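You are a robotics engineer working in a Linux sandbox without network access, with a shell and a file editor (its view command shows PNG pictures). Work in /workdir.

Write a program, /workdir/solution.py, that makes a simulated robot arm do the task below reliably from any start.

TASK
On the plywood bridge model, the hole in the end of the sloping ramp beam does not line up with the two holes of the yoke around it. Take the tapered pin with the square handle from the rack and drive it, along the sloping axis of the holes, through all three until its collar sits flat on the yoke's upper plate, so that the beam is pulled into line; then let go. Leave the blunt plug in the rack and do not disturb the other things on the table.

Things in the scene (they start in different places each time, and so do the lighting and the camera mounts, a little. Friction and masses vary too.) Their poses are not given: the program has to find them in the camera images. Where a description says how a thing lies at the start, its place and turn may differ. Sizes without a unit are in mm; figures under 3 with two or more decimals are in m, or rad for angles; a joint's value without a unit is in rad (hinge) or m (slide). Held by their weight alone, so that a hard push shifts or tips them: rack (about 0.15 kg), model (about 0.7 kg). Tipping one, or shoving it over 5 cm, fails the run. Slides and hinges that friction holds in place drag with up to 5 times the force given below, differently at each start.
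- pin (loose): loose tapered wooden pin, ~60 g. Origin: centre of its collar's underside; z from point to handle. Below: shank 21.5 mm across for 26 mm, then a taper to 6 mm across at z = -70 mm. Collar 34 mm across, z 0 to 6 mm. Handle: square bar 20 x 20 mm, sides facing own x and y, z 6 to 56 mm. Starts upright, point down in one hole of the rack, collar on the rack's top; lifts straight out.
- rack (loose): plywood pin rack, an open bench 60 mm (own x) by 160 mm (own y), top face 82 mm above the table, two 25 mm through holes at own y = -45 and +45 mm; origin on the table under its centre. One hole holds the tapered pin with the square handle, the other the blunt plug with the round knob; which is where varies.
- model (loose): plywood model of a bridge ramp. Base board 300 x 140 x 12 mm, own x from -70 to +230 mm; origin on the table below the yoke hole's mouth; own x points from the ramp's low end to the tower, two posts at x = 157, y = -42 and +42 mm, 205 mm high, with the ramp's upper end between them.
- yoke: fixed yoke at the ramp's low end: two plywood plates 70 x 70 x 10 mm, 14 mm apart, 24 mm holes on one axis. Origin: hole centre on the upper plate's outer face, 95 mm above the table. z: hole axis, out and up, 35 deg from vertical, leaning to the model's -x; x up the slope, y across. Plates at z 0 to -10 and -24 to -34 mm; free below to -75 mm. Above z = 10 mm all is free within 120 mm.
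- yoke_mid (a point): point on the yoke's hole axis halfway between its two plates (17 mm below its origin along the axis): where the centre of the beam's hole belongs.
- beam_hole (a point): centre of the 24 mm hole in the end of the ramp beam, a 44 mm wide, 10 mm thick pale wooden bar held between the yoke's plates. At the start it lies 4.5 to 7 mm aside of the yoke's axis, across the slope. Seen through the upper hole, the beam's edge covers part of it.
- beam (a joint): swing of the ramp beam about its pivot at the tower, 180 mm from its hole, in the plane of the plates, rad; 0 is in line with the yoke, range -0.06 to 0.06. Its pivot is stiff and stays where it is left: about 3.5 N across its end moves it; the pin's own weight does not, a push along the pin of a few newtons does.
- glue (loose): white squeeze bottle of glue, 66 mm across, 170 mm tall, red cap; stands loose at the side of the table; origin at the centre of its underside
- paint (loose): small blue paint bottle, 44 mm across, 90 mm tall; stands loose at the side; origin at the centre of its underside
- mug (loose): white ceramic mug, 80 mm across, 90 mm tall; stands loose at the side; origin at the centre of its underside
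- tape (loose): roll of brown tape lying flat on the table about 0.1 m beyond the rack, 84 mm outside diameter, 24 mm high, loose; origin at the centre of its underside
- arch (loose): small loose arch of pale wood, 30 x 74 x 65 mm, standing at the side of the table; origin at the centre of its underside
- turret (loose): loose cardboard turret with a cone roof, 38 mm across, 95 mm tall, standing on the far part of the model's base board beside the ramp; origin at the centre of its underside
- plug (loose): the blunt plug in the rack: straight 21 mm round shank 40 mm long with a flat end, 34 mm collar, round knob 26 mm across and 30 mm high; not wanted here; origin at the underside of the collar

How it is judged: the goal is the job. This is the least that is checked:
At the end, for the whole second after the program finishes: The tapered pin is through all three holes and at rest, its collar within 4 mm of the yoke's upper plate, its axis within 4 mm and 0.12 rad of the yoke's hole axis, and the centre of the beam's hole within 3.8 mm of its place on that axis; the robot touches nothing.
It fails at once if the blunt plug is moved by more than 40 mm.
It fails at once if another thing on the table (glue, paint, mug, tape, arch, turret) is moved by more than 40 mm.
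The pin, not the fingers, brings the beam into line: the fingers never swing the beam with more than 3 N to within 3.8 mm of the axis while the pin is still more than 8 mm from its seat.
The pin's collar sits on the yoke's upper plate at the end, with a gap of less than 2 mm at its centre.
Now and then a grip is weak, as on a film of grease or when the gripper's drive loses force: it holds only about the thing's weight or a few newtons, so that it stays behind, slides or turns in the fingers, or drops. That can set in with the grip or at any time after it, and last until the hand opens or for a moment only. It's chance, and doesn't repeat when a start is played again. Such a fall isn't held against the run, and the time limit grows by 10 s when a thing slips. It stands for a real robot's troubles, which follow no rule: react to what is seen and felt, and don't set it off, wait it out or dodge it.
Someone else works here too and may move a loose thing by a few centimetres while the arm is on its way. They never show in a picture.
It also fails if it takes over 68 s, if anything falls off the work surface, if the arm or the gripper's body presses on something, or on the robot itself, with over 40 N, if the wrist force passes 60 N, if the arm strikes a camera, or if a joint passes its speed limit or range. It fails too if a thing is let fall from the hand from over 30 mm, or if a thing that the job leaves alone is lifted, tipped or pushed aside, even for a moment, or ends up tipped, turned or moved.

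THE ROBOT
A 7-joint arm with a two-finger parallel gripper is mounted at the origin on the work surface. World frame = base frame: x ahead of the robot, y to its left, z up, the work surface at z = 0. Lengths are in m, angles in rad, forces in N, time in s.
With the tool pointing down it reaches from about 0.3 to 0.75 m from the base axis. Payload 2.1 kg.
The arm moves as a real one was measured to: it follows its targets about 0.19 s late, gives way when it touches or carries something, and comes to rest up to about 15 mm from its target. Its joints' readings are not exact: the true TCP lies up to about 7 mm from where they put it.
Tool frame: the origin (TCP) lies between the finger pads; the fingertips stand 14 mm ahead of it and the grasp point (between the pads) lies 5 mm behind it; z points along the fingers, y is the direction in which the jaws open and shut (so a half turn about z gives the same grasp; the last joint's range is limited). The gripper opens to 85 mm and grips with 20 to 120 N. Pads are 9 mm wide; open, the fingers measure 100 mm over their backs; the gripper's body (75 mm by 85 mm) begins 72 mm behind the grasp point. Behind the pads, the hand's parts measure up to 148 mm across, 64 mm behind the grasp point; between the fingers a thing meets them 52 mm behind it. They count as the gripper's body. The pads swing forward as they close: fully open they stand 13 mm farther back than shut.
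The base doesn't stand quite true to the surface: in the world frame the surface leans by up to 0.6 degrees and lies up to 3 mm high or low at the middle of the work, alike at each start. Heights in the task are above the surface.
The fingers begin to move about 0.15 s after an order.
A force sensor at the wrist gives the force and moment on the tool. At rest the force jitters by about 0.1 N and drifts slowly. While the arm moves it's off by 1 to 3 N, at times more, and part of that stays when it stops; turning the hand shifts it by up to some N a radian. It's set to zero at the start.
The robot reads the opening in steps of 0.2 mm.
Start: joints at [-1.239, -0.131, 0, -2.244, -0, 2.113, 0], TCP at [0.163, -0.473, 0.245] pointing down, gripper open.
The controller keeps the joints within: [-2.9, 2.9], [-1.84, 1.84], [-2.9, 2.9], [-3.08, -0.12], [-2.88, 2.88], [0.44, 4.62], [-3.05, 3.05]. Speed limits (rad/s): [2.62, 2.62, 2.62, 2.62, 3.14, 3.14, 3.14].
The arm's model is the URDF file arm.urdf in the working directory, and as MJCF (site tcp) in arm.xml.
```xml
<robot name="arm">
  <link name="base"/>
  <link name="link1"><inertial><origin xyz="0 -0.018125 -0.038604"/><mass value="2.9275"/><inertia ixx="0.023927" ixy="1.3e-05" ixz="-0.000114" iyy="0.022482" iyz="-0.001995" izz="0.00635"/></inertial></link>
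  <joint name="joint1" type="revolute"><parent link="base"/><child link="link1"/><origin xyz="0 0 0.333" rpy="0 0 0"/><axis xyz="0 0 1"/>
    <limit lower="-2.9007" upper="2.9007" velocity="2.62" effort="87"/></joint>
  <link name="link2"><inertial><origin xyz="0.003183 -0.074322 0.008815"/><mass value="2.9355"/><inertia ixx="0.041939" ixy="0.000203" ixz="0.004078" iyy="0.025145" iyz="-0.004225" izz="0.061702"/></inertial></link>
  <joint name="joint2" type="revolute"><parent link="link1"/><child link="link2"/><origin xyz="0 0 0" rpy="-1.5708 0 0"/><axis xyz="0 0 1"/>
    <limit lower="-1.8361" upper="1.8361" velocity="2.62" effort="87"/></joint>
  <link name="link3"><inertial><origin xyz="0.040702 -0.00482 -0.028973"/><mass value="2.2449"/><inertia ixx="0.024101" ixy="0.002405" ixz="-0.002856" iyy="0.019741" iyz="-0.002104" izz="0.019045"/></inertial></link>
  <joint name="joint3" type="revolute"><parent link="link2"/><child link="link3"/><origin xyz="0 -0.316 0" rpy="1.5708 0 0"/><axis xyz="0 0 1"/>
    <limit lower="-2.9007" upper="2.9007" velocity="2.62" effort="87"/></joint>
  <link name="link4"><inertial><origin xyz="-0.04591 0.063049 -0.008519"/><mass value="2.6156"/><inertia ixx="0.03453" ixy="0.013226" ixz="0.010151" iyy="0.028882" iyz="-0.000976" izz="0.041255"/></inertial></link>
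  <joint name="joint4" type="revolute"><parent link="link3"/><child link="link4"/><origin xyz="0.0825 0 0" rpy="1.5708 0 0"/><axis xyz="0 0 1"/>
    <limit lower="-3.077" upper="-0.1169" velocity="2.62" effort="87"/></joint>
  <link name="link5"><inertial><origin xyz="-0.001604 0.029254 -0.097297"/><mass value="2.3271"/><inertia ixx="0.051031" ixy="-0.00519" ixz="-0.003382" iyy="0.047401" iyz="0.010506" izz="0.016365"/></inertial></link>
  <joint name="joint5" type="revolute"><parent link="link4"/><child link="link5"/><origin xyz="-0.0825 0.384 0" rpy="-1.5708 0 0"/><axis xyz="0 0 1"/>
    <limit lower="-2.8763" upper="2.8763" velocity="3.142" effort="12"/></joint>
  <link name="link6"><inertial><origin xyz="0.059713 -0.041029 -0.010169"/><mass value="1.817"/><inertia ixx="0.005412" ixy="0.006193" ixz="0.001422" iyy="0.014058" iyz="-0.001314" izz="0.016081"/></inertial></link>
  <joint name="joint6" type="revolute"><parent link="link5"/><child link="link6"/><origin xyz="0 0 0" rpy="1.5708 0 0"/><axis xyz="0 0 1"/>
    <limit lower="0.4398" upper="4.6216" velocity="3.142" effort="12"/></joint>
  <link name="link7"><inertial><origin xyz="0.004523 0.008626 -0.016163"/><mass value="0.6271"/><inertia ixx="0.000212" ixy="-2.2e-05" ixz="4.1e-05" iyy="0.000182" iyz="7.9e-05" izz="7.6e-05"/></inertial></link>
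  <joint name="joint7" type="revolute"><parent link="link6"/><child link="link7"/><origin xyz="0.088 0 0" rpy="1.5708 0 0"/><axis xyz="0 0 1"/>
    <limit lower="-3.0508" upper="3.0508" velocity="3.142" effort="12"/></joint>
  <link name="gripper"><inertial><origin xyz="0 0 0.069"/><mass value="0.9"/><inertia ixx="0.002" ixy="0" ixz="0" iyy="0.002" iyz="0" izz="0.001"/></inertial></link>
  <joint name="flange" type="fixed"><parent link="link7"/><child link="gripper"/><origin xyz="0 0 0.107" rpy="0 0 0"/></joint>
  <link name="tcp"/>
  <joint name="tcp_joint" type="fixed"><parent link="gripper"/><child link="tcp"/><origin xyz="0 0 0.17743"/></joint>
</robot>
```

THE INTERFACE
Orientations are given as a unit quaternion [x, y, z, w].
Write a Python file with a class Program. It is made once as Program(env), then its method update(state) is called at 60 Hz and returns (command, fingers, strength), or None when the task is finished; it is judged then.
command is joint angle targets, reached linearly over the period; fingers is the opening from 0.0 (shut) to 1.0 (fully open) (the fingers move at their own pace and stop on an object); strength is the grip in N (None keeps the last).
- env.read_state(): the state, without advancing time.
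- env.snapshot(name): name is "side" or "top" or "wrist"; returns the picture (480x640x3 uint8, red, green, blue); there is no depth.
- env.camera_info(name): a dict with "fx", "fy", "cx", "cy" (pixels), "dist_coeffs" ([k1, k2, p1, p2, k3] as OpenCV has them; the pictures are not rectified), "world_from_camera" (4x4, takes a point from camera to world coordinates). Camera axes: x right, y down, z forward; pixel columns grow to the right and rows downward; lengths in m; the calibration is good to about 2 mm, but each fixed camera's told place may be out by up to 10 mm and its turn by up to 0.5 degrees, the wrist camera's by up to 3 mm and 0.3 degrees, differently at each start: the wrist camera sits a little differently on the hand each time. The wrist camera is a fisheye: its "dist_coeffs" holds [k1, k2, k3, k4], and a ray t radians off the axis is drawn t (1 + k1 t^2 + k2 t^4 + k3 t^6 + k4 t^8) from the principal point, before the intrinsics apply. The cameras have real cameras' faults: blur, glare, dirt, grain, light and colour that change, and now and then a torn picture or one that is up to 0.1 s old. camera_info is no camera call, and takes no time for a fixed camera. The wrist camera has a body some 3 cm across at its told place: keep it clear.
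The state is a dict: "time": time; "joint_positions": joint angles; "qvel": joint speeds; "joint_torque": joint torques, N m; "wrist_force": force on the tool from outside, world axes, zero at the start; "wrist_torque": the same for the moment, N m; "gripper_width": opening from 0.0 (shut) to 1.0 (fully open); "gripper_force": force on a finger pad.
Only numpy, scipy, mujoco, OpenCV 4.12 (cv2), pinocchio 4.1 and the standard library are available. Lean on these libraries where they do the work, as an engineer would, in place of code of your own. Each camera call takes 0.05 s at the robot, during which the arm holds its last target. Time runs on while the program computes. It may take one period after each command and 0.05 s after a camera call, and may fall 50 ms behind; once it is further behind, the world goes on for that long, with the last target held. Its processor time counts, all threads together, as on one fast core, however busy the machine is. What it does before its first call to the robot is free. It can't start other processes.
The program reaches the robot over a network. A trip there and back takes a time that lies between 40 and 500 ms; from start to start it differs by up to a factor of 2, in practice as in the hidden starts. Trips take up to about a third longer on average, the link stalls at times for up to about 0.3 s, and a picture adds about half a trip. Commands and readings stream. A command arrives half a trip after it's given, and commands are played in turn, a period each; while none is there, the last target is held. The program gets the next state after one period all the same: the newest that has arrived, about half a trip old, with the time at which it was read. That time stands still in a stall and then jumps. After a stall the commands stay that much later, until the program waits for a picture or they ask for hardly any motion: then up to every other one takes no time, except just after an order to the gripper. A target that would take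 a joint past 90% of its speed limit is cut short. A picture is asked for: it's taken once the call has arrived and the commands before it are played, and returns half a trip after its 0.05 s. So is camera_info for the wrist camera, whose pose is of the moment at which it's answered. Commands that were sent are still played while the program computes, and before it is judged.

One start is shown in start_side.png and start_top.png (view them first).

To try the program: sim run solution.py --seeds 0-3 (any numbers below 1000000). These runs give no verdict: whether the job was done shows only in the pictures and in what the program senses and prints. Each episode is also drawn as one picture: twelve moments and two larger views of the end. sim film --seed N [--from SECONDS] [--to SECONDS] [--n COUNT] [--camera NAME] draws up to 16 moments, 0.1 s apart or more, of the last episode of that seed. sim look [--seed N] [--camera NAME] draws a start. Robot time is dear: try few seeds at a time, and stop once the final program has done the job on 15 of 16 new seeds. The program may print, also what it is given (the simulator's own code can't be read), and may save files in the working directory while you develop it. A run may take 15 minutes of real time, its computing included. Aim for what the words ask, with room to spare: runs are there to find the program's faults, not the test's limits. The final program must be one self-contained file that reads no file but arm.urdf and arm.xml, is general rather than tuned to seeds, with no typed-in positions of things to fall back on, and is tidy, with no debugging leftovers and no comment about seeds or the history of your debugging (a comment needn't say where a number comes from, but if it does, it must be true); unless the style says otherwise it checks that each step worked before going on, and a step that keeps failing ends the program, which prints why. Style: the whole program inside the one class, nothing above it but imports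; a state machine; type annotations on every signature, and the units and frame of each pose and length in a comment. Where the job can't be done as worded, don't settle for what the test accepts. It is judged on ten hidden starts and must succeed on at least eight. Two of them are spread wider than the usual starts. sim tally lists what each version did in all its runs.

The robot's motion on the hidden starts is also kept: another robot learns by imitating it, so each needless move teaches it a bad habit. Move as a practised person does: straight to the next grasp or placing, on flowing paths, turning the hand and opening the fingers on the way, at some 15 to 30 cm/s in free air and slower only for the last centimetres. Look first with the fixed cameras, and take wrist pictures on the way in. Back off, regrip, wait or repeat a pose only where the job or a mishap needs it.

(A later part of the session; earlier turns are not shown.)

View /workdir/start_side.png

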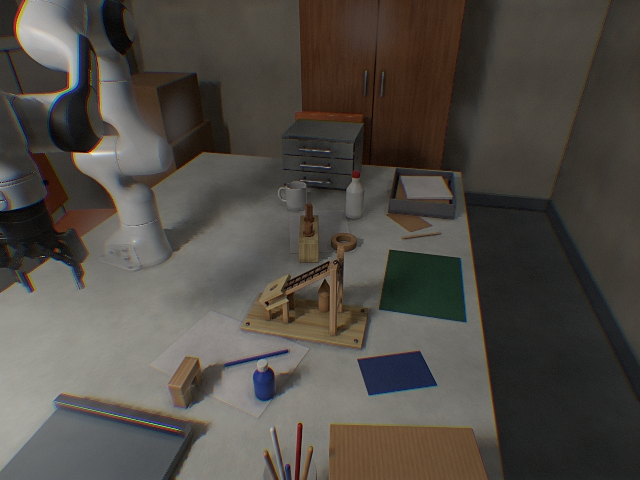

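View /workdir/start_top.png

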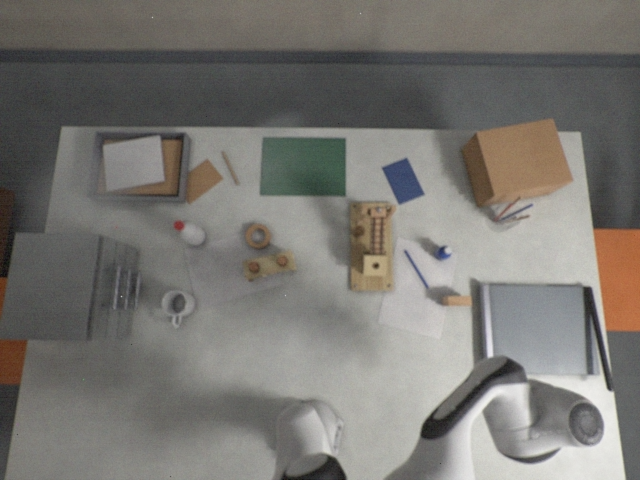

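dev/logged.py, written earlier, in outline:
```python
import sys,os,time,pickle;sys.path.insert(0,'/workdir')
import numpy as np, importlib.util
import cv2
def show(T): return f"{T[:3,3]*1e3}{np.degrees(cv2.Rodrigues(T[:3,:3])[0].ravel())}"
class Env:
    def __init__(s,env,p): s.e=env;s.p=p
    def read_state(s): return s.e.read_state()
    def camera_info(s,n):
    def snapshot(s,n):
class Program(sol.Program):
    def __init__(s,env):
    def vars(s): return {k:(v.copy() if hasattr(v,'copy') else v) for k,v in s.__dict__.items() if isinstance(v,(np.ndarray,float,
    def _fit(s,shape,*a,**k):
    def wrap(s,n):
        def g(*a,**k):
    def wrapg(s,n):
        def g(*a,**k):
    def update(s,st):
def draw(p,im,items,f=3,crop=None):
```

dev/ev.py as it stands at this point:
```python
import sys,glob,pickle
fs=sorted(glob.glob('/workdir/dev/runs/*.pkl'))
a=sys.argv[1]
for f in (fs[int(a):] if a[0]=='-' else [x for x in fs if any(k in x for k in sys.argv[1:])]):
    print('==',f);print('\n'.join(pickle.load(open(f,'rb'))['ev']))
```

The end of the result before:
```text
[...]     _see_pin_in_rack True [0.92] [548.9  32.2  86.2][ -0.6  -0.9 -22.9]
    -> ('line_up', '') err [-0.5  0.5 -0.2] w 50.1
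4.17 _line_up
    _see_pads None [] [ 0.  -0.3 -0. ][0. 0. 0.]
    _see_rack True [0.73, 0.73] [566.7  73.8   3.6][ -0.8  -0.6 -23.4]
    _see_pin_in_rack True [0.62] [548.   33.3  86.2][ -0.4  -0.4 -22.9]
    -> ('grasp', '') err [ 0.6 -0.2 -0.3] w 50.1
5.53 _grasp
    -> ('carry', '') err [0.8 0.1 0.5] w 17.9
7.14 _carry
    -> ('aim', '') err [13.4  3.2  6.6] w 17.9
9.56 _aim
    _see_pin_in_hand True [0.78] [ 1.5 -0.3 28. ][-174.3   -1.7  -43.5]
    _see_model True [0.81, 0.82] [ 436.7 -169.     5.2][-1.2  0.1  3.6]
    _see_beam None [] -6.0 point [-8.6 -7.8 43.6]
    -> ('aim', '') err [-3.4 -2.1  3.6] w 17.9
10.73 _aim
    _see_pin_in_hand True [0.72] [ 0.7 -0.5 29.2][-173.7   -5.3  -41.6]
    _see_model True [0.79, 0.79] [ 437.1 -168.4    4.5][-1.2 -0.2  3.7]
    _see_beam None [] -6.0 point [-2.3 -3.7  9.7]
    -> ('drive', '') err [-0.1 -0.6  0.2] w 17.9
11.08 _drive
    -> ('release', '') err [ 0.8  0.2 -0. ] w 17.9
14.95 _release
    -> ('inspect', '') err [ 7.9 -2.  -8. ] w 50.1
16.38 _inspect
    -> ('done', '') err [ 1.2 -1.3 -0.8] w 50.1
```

```bash
cd /workdir; cat > dev/tr.py <<'E'
import sys;sys.path.insert(0,'/workdir/dev')
from logged import *
import glob
def load(k):
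    fs=sorted(glob.glob('/workdir/dev/runs/*.pkl'));return pickle.load(open(fs[int(k)] if k[0]=='-' else [f for f in fs if k in f][0],'rb'))
class E:
    def __init__(s,D): s.D=D
    def read_state(s): return s.p['state']
    def camera_info(s,n): return s.D['infos'][n]
    def snapshot(s,n): return s.p['im']
def at(D,i,which='vars'):
    e=E(D);p=Program(e);e.p=D['pics'][i];p.__dict__.update(e.p.get(which,e.p['vars']));p.state=e.p['state']
    if e.p['cam']=='wrist': list(p._look())
    return p
if __name__=='__main__':
    D=load(sys.argv[1]);ph=sys.argv[2].split(',');step=int(sys.argv[3]) if len(sys.argv)>3 else 6
    L=D['log'];lag=round(D['delay']*60)
    for k in range(0,len(L),step):
        l=L[k]
        if l['phase'][1:] not in ph: continue
        i=max(j for j,x in enumerate(D['pics']) if x['k']<=k)
        if k==0 or 'p' not in dir() or i!=pi: p=at(D,i,'after');pi=i
        p.state=l['st'];Y=p.model@p.model_from_yoke;R=Y[:3,:3].T if l['phase'] in('_drive','_release','_aim') else np.eye(3)
        print('%.2f'%l['st']['time'],l['phase'][1:5],'pt',p._point_in_yoke()*1e3 if l['phase'] in('_drive','_release','_aim') else p._tool()[:3,3]*1e3,'err',R@(p._tool()-p._tool(L[max(k-lag,0)]['ref']))[:3,3]*1e3,'F',R@l['st']['wrist_force'],'w %.1f g %.0f'%(p._width()*1e3,l['st']['gripper_force']))
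E
python dev/tr.py -1 grasp,carry,aim,drive,release,inspect; cat > dev/show.py <<'E'
import sys;sys.path.insert(0,'/workdir/dev')
from tr import *
V=[]
for k in sys.argv[1:]:
  k,_,sel=k.partition(':');D=load(k)
  for i,x in enumerate(D['pics']):
    if x['cam']!='wrist' or (sel and str(i) not in sel.split(',')): continue
    p=at(D,i,'after');held=x['phase'] in('_aim',)
    it=[(p.pin_shape,p.view.tool@np.linalg.inv(p.pin_from_tool) if held else p.pin,[] if held else [(p.rack_shape[:1],p.rack),(p.model_shape[1:3],p.model)])]
    it+=[(p.model_shape,p.model,[(p.ramp_shape,p.model)])] if x['phase'] in('_aim','_inspect') else [(p.rack_shape,p.rack)]
    v=draw(p,x['im'],it,2,(140,20,360,340));cv2.putText(v,f"{k}:{i} {x['phase']}",(5,20),0,.7,(0,255,255),2);V.append(v)
cv2.imwrite('/workdir/pics/a.png',grid(V,3))
E
python dev/show.py -1
```

View /workdir/pics/a.png

View /workdir/pics/film_22_3.png

```text
5.71 gras pt [548.2  30.1 171.6] err [ 0.6 -0.2 -0.3] F [ 0.   0.  -0.1] w 50.1 g 0
5.80 gras pt [548.2  30.1 171.6] err [ 0.6 -0.2 -0.3] F [ 0.1 -0.1 -0.4] w 50.1 g 0
5.91 gras pt [548.2  30.1 171.6] err [ 0.6 -0.2 -0.3] F [ 0.   0.  -0.3] w 50.1 g 0
6.01 gras pt [548.1  30.2 170.1] err [ 0.5 -0.1 -0.5] F [-0.5 -0.1  0.6] w 50.1 g 0
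6.11 gras pt [547.7  30.5 161.9] err [ 0.1 -0.  -0.5] F [ 0.2 -0.3  1.3] w 50.1 g 0
6.21 gras pt [547.4  30.8 148.6] err [ 0.  -0.1  0.2] F [-0.4 -0.8  0.1] w 50.1 g 0
6.31 gras pt [547.2  31.  136.1] err [ 0.1 -0.1  0.6] F [-0.6  0.5 -0.8] w 50.1 g 0
6.41 gras pt [547.3  31.  126.3] err [ 0.2 -0.2  0.6] F [ 0.8  0.6 -0.7] w 50.1 g 0
6.51 gras pt [547.3  31.  117.9] err [ 0.3 -0.2  0.6] F [-0.2 -0.4 -0.5] w 50.1 g 0
6.61 gras pt [547.4  31.1 112.9] err [ 0.5 -0.1  0.3] F [ 0.1 -0.1 -0.5] w 50.1 g 0
6.70 gras pt [547.4  31.2 111.9] err [0.5 0.  0. ] F [-0.4 -0.2 -0.3] w 50.1 g 0
6.80 gras pt [547.4  31.2 111.9] err [ 0.5 -0.   0. ] F [-0.1 -0.4 -0.2] w 50.1 g 0
6.89 gras pt [547.4  31.2 111.9] err [ 0.5 -0.   0. ] F [ 0.1 -0.3 -0.2] w 41.5 g 0
7.01 gras pt [547.4  31.2 111.9] err [ 0.5 -0.   0. ] F [-0.1  0.1 -0.1] w 24.1 g 0
7.11 gras pt [547.7  31.4 112.4] err [0.8 0.1 0.5] F [ 0.3 -0.1 -0.5] w 17.9 g 78
7.20 carr pt [547.7  31.3 112.4] err [0.8 0.1 0.4] F [-0.2 -0.3 -0.8] w 17.9 g 78
7.30 carr pt [547.7  31.3 112.4] err [0.8 0.1 0.4] F [ 0.1 -0.3 -1. ] w 17.9 g 78
7.41 carr pt [547.7  31.3 112.4] err [0.8 0.1 0.4] F [-0.  -0.1 -1.1] w 17.9 g 78
7.51 carr pt [547.5  31.2 112.4] err [ 0.6 -0.   0.2] F [ 0.  -0.2 -1.2] w 17.9 g 78
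7.60 carr pt [547.1  31.  112.6] err [ 0.1 -0.3 -2. ] F [-0.2 -0.2 -1. ] w 17.9 g 78
7.71 carr pt [547.2  30.6 115. ] err [ 0.1 -0.6 -5.9] F [-0.2 -0.3 -1.6] w 17.9 g 78
7.81 carr pt [547.5  30.6 121.6] err [  0.3  -0.6 -10.2] F [-0.7 -1.2 -1.5] w 17.9 g 78
7.91 carr pt [547.7  31.  132.7] err [  0.3  -0.3 -13.8] F [-1.  -0.1 -1.3] w 17.9 g 78
8.01 carr pt [548.2  31.2 147.7] err [  0.7  -0.1 -16.7] F [-0.1 -0.3 -1.4] w 17.9 g 78
8.10 carr pt [549.1  31.1 164.9] err [  1.4   0.  -20.8] F [ 0.3 -0.2 -1.3] w 17.9 g 78
8.20 carr pt [549.6  30.8 186.6] err [  2.9   1.8 -21.5] F [-1.  -0.3 -1.5] w 17.9 g 78
8.31 carr pt [548.2  27.2 211.1] err [  5.9   6.8 -17.1] F [ 0.   1.6 -0.2] w 17.9 g 78
8.41 carr pt [543.   16.6 230.9] err [  9.7  13.  -12.6] F [ 0.3  0.7 -0.1] w 17.9 g 78
8.51 carr pt [534.8  -1.4 246. ] err [14.1 16.3 -9.1] F [1.7 0.6 0.1] w 17.9 g 78
8.61 carr pt [523.  -23.6 257.6] err [16.6 15.3 -7.6] F [ 0.9 -0.2 -0.7] w 17.9 g 78
8.71 carr pt [509.2 -45.6 267.6] err [18.  12.9 -6.9] F [ 1.  -0.4 -1.5] w 17.9 g 78
8.81 carr pt [493.8 -65.9 276.6] err [18.6 10.7 -5. ] F [ 0.1 -1.2  0. ] w 17.9 g 78
8.91 carr pt [477.4 -84.2 283. ] err [18.4  9.4 -0.2] F [ 0.8 -1.3 -0.5] w 17.9 g 78
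9.01 carr pt [ 460.5 -100.8  283.1] err [18.   8.9  6.1] F [ 1.3 -1.  -0.1] w 17.9 g 78
9.11 carr pt [ 443.2 -116.4  275.8] err [18.   8.7 10.4] F [ 1.6 -0.4 -0.7] w 17.9 g 78
9.21 carr pt [ 425.5 -131.3  263.8] err [18.4  8.3 11.5] F [ 0.3 -0.1 -0. ] w 17.9 g 78
9.31 carr pt [ 407.  -145.6  250.4] err [18.8  7.8 11.3] F [-0.7 -2.2  0.1] w 17.9 g 78
9.40 carr pt [ 389.5 -157.9  238. ] err [19.3  7.3 11.2] F [-0.8 -1.  -0.3] w 17.9 g 78
9.51 carr pt [ 370.3 -170.   224.8] err [13.2  3.1  6.7] F [-0.3 -1.9 -0.9] w 17.9 g 78
9.61 aim pt [ 7.3  0.6 48.3] err [ 6.8 -0.8 -2. ] F [-2.4 -1.2  0.1] w 17.9 g 78
10.11 aim pt [-8.6 -7.8 43.6] err [-0.7 -2.2 -1.2] F [-0.7 -0.1 -0.9] w 17.9 g 78
10.22 aim pt [-8.6 -7.8 43.6] err [-0.7 -2.2 -1.2] F [-0.6 -0.3 -0.7] w 17.9 g 78
10.32 aim pt [-8.6 -7.8 43.6] err [-0.7 -2.2 -1.2] F [-0.6 -0.3 -0.7] w 17.9 g 78
10.42 aim pt [-8.2 -7.6 42.9] err [-0.5 -2.  -1.2] F [-1.1 -0.8  0. ] w 17.9 g 78
10.52 aim pt [-7.  -6.7 37.6] err [-0.6 -1.3 -0.8] F [-0.9 -0.4  0.7] w 17.9 g 78
10.61 aim pt [-4.7 -5.9 27.6] err [-1.  -1.3  1.3] F [-1.  -1.1 -0.9] w 17.9 g 78
10.72 aim pt [-1.5 -4.9 16.1] err [-0.4 -1.2  1.1] F [-0.6 -0.  -2.4] w 17.9 g 78
10.81 aim pt [ 0.  -4.1 11.4] err [-0. -1.  1.] F [-0.8  0.4 -1.2] w 17.9 g 78
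11.30 driv pt [-2.3 -3.7  9.7] err [-0.  -0.6  0.2] F [-0.7 -0.3 -0.7] w 17.9 g 78
11.40 driv pt [-2.3 -3.7  9.7] err [ 0.  -0.6  0.2] F [-0.6 -0.1 -0.7] w 17.9 g 78
11.49 driv pt [-2.  -3.9  9.5] err [ 0.1 -0.8  0.7] F [-0.8 -0.5 -0.3] w 17.9 g 78
11.59 driv pt [-0.5 -4.8  7.8] err [ 0.9 -1.7  2. ] F [-0.6 -0.5 -0.3] w 17.9 g 78
11.70 driv pt [ 1.4 -5.1  3.3] err [ 1.2 -2.   2.1] F [-1.1  0.1 -0.2] w 17.9 g 78
11.80 driv pt [ 1.  -3.4 -1.5] err [ 0.7 -0.4  1.7] F [-1.1  0.1 -0.5] w 17.9 g 78
11.90 driv pt [ 0.2 -2.9 -6.9] err [-0.   0.1  0.2] F [-0.2 -0.2 -0.7] w 17.9 g 78
12.00 driv pt [ -0.8  -2.7 -12.3] err [-0.9  0.2 -0.7] F [-0.6  0.2 -1.1] w 17.9 g 78
12.10 driv pt [ -1.3  -2.8 -17.5] err [-1.4  0.2 -1. ] F [-0.7 -0.4 -0.2] w 17.9 g 78
12.20 driv pt [ -1.3  -2.8 -22.5] err [-1.4  0.  -0.6] F [-0.9 -0.2 -0.1] w 17.9 g 78
12.29 driv pt [ -1.7  -2.3 -27.1] err [-1.6  0.   0.2] F [-0.7  0.2  0. ] w 17.9 g 78
12.39 driv pt [ -1.9  -1.5 -32.2] err [-1.8  0.3  0.3] F [-0.7  0.7 -0.2] w 17.9 g 78
12.50 driv pt [ -2.1  -0.7 -37.6] err [-2.   0.5 -0.1] F [-0.7  0.  -0.4] w 17.9 g 78
12.60 driv pt [ -2.9  -0.4 -42.4] err [-2.6  0.3  0.1] F [-1.5 -0.3  0.7] w 17.9 g 78
12.70 driv pt [ -4.   -0.3 -46.4] err [-3.5 -0.   0.8] F [-1.3  1.   4.3] w 17.9 g 79
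12.80 driv pt [ -3.9  -0.  -49.6] err [-3.3 -0.1  2.7] F [-1.6  0.1  4.5] w 17.9 g 79
12.90 driv pt [ -3.9   0.  -53.2] err [-3.4 -0.   3.9] F [-1.3  0.7  4.1] w 17.9 g 79
12.99 driv pt [ -3.8   0.1 -57.1] err [-3.3  0.   4. ] F [-1.3  0.4  4.2] w 17.9 g 79
13.10 driv pt [ -3.7   0.1 -62.3] err [-3.3  0.1  2.2] F [-1.5 -0.   3.1] w 17.9 g 79
13.19 driv pt [ -3.5   0.1 -67.1] err [-3.2  0.1  1.1] F [-1.3 -0.1  2.6] w 17.9 g 78
13.30 driv pt [ -3.2   0.  -71.7] err [-2.8 -0.   0.5] F [ 0.1  1.1 14.7] w 17.9 g 80
13.40 driv pt [ -0.6  -0.6 -73.3] err [-0.4 -0.6  0.7] F [ 0.6  0.2 10.5] w 17.9 g 79
13.50 driv pt [  1.8  -1.  -74.9] err [ 1.7 -1.  -0.9] F [ 1.6  0.7 12.2] w 17.9 g 80
13.60 driv pt [  4.1  -1.3 -76.4] err [ 3.7 -1.2 -2.4] F [ 1.5  0.1 14. ] w 17.9 g 80
13.70 driv pt [  6.2  -1.4 -77.8] err [ 5.6 -1.3 -3.8] F [ 2.5  0.2 16.5] w 17.9 g 80
13.79 driv pt [  8.2  -1.6 -79.1] err [ 7.3 -1.4 -5.1] F [ 3.4 -0.2 19.3] w 17.9 g 80
13.90 driv pt [ 10.6  -1.7 -80.6] err [ 9.3 -1.4 -6.6] F [ 3.8 -0.1 21. ] w 17.9 g 81
13.99 driv pt [ 12.6  -1.8 -81.9] err [11.  -1.4 -8. ] F [ 4.5 -0.1 23.2] w 17.9 g 81
14.10 driv pt [ 15.1  -1.8 -83.5] err [13.  -1.4 -9.6] F [ 4.9  0.2 25.5] w 17.9 g 81
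14.19 driv pt [ 17.2  -1.8 -84.9] err [ 14.8  -1.3 -10.9] F [ 5.9 -0.1 26.9] w 17.9 g 81
14.30 driv pt [ 19.7  -1.8 -86.5] err [ 16.9  -1.2 -12.5] F [ 6.8 -0.  29.2] w 17.9 g 82
14.40 driv pt [ 22.   -1.8 -88. ] err [ 18.8  -1.1 -14. ] F [ 7.3 -0.5 31.4] w 17.9 g 82
14.49 driv pt [ 23.8  -1.7 -89.1] err [ 20.4  -1.  -15.2] F [ 7.7 -0.4 30.9] w 17.9 g 82
14.60 driv pt [ 24.5  -1.7 -89.5] err [ 21.   -0.9 -15.6] F [ 6.9 -0.6 31.1] w 17.9 g 82
14.70 driv pt [ 24.8  -1.6 -89.7] err [ 21.2  -0.9 -15.8] F [ 7.1 -0.5 31.6] w 17.9 g 82
14.80 driv pt [ 25.2  -1.6 -89.9] err [ 21.4  -0.8 -16. ] F [ 7.4 -0.7 32.1] w 17.9 g 82
14.90 driv pt [ 25.6  -1.6 -90.2] err [ 21.8  -0.7 -16.3] F [ 7.3 -0.9 32.8] w 17.9 g 82
15.00 rele pt [ 26.1  -1.5 -90.5] err [ 0.9  0.2 -0.7] F [ 7.7 -0.7 33.4] w 17.9 g 82
15.09 rele pt [ 26.6  -1.7 -90.5] err [ 1.3  0.  -0.7] F [ 4.6 -0.6 22.6] w 17.9 g 81
15.20 rele pt [ 27.1  -1.9 -90.2] err [ 1.7 -0.1 -0.4] F [-0.4 -0.2  5.8] w 17.9 g 79
15.30 rele pt [ 27.   -1.9 -90.1] err [ 1.6 -0.1 -0.3] F [-1.9 -0.6 -1.7] w 19.5 g 23
15.40 rele pt [ 26.7  -1.8 -90.2] err [ 1.4 -0.1 -0.4] F [-0.7 -0.1 -0.3] w 33.9 g 0
15.50 rele pt [ 26.7  -1.8 -90.2] err [ 1.4 -0.1 -0.4] F [ 0.1 -0.2  0.1] w 48.5 g 0
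15.60 rele pt [ 26.7  -1.8 -90.2] err [ 1.4 -0.1 -0.4] F [-0.5  0.1 -0.5] w 50.1 g 0
15.70 rele pt [ 26.7  -1.8 -90.2] err [ 1.4 -0.1 -0.4] F [-0.  -0.3 -0.2] w 50.1 g 0
15.80 rele pt [ 26.7  -1.8 -90.2] err [ 1.4 -0.1 -0.4] F [-0.2 -0.3 -0.2] w 50.1 g 0
15.90 rele pt [ 26.7  -1.8 -90.2] err [ 1.3 -0.  -0.5] F [-0.2 -0.3  0. ] w 50.1 g 0
16.00 rele pt [ 25.8  -1.8 -88.3] err [ 0.5  0.1 -1.8] F [-0.1 -0.4 -1.7] w 50.1 g 0
16.10 rele pt [ 26.5  -2.9 -79.7] err [ 0.5 -0.6 -4.6] F [-1.3  0.2 -1.9] w 50.1 g 0
16.20 rele pt [ 27.4  -4.1 -64.5] err [ 1.  -1.4 -6.7] F [ 0.  -0.2 -0.5] w 50.1 g 0
16.30 rele pt [ 27.3  -4.5 -47.6] err [ 1.5 -2.  -7.1] F [ 0.5 -0.6  1.1] w 50.1 g 0
16.39 insp pt [ 418.2 -168.8  164.8] err [ 4.8 -1.9 -4.3] F [-1.3 -0.7  1.2] w 50.1 g 0
```

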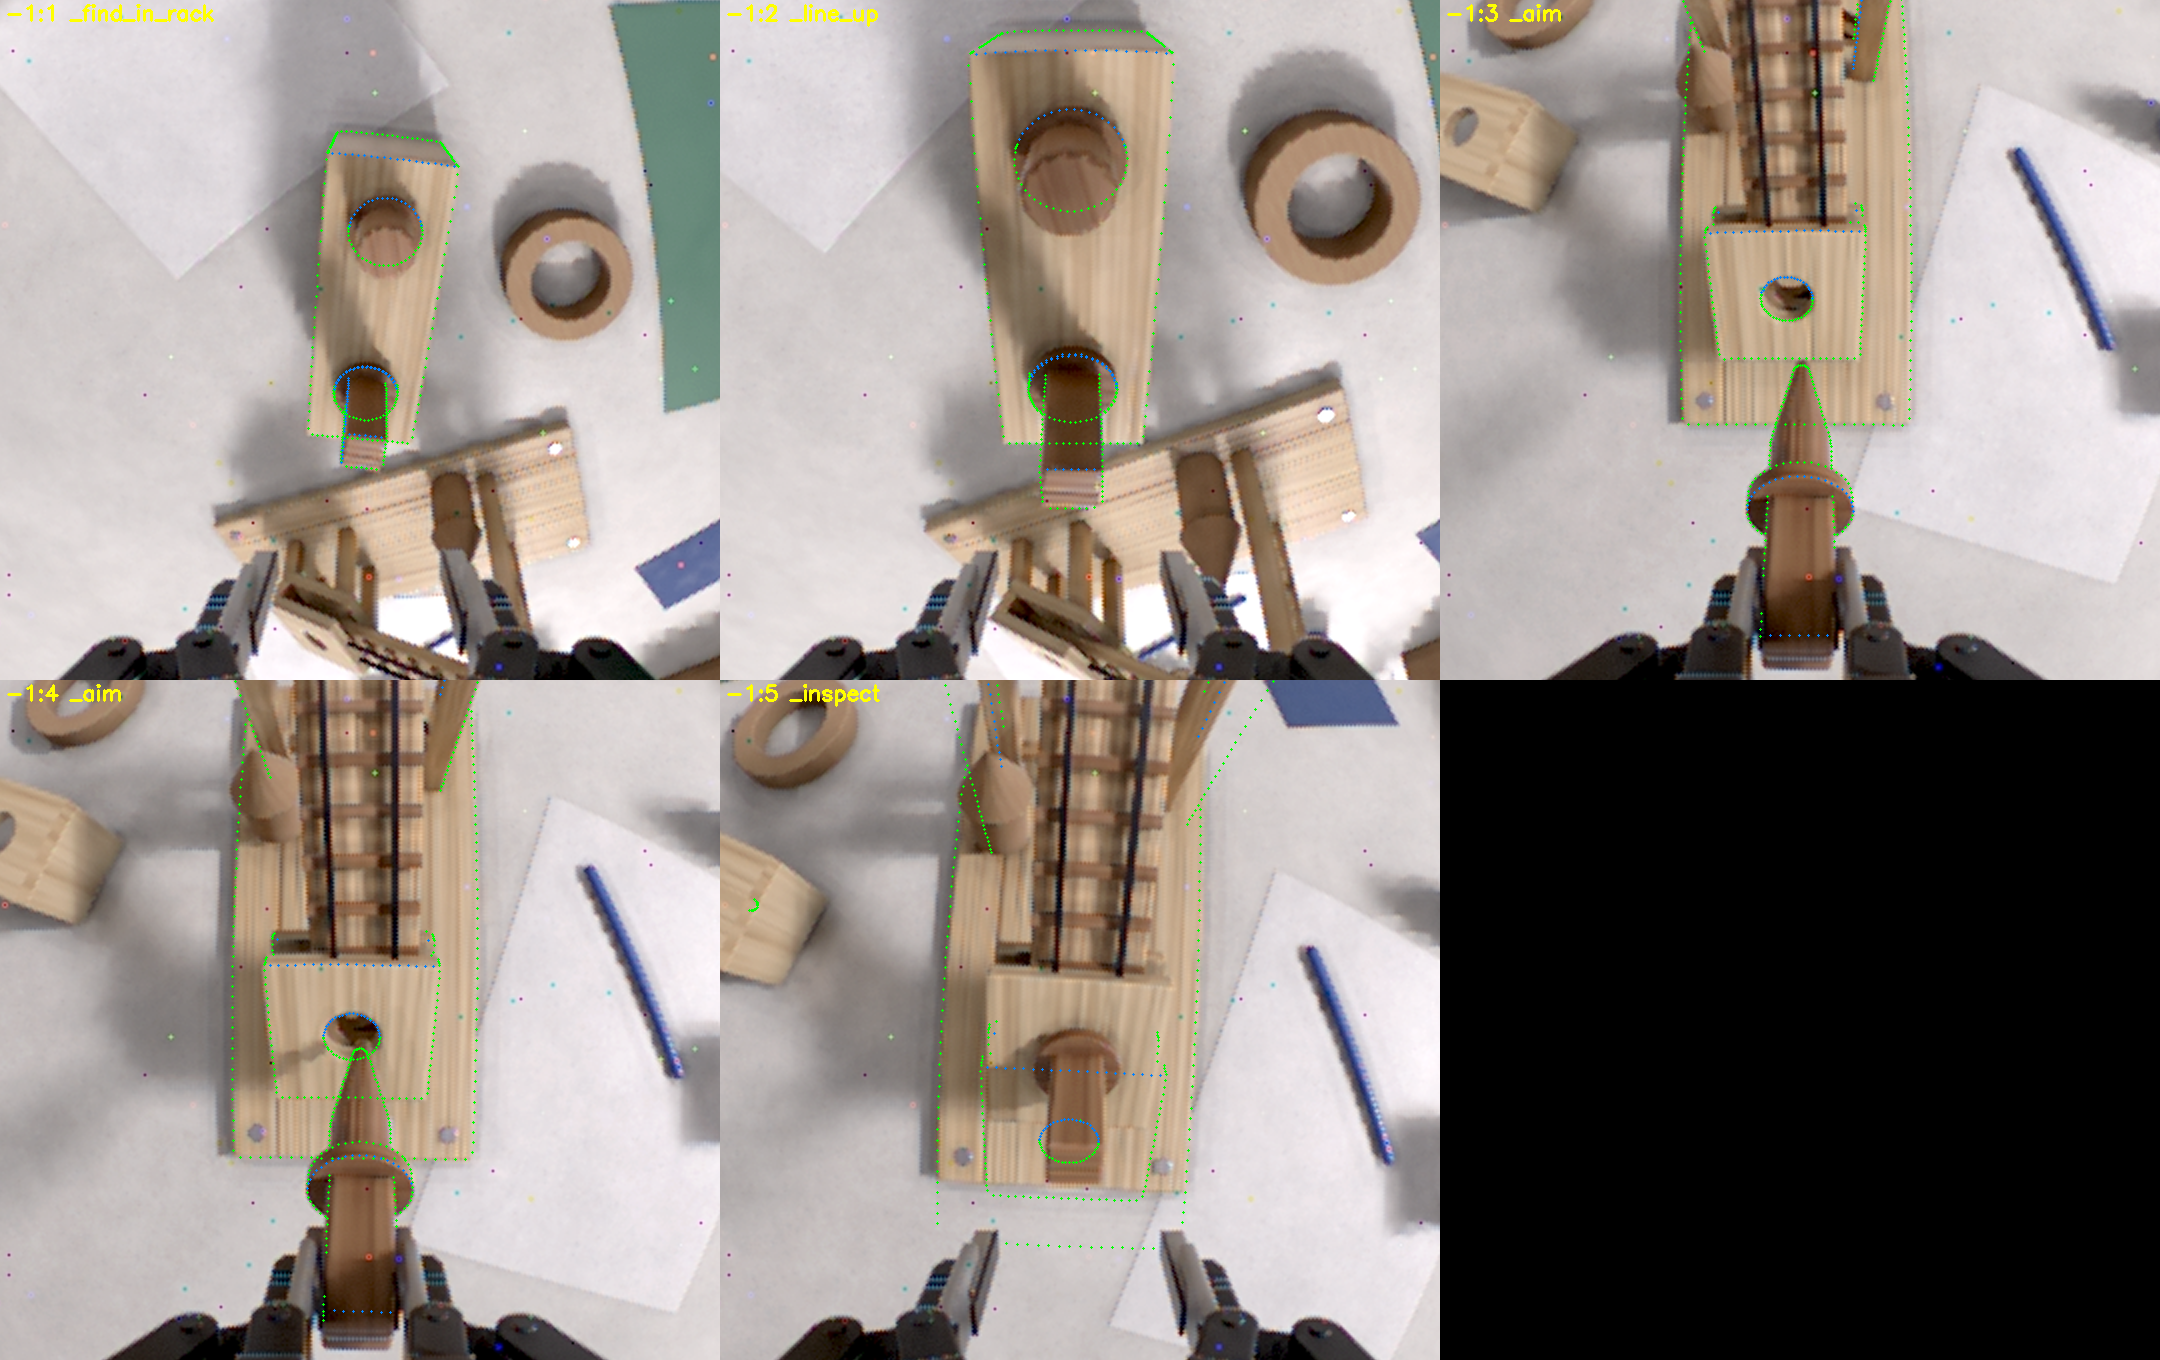

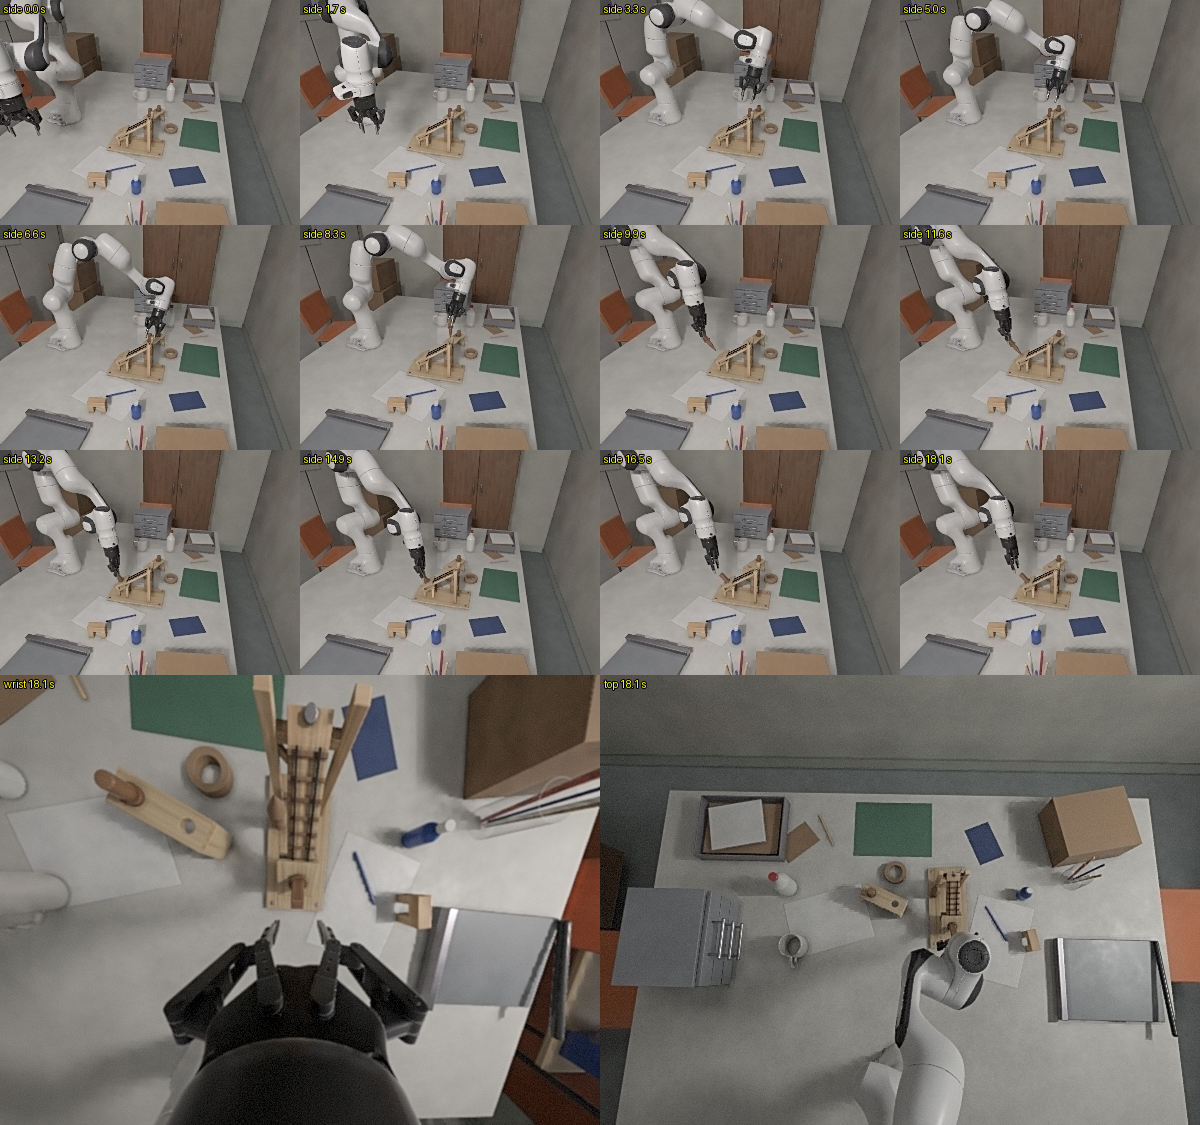

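```bash
cd /workdir; cat > dev/t4.py <<'E'
import sys;sys.path.insert(0,'/workdir/dev')
from tr import *
D=load('-1');V=[]
G=D['pics'][3]['vars']['pin_from_tool'];print(show(G))
for i in (3,4):
    p=at(D,i);T=p.view.tool@np.linalg.inv(G)
    V.append(draw(p,D['pics'][i]['im'],[(p.pin_shape,T)],6,(275,190,90,180)))
    T2,m=p._fit(p.pin_shape,T,(.002,.002,.002,.015,.03,.05));print(show(np.linalg.inv(T)@T2),m)
    V.append(draw(p,D['pics'][i]['im'],[(p.pin_shape,T2)],6,(275,190,90,180)))
cv2.imwrite('pics/a.png',grid(V,4))
E
python dev/t4.py
```

View /workdir/pics/a.png

```text
[ 2.1  0.7 26.1][-174.     0.2  -45.8]
[ 1.3  1.1 -1.9][ 0.  -1.5 -1.3] 0.78125
[ 1.6  1.  -2. ][-0.1 -2.3 -1.1] 0.7364341085271318
```

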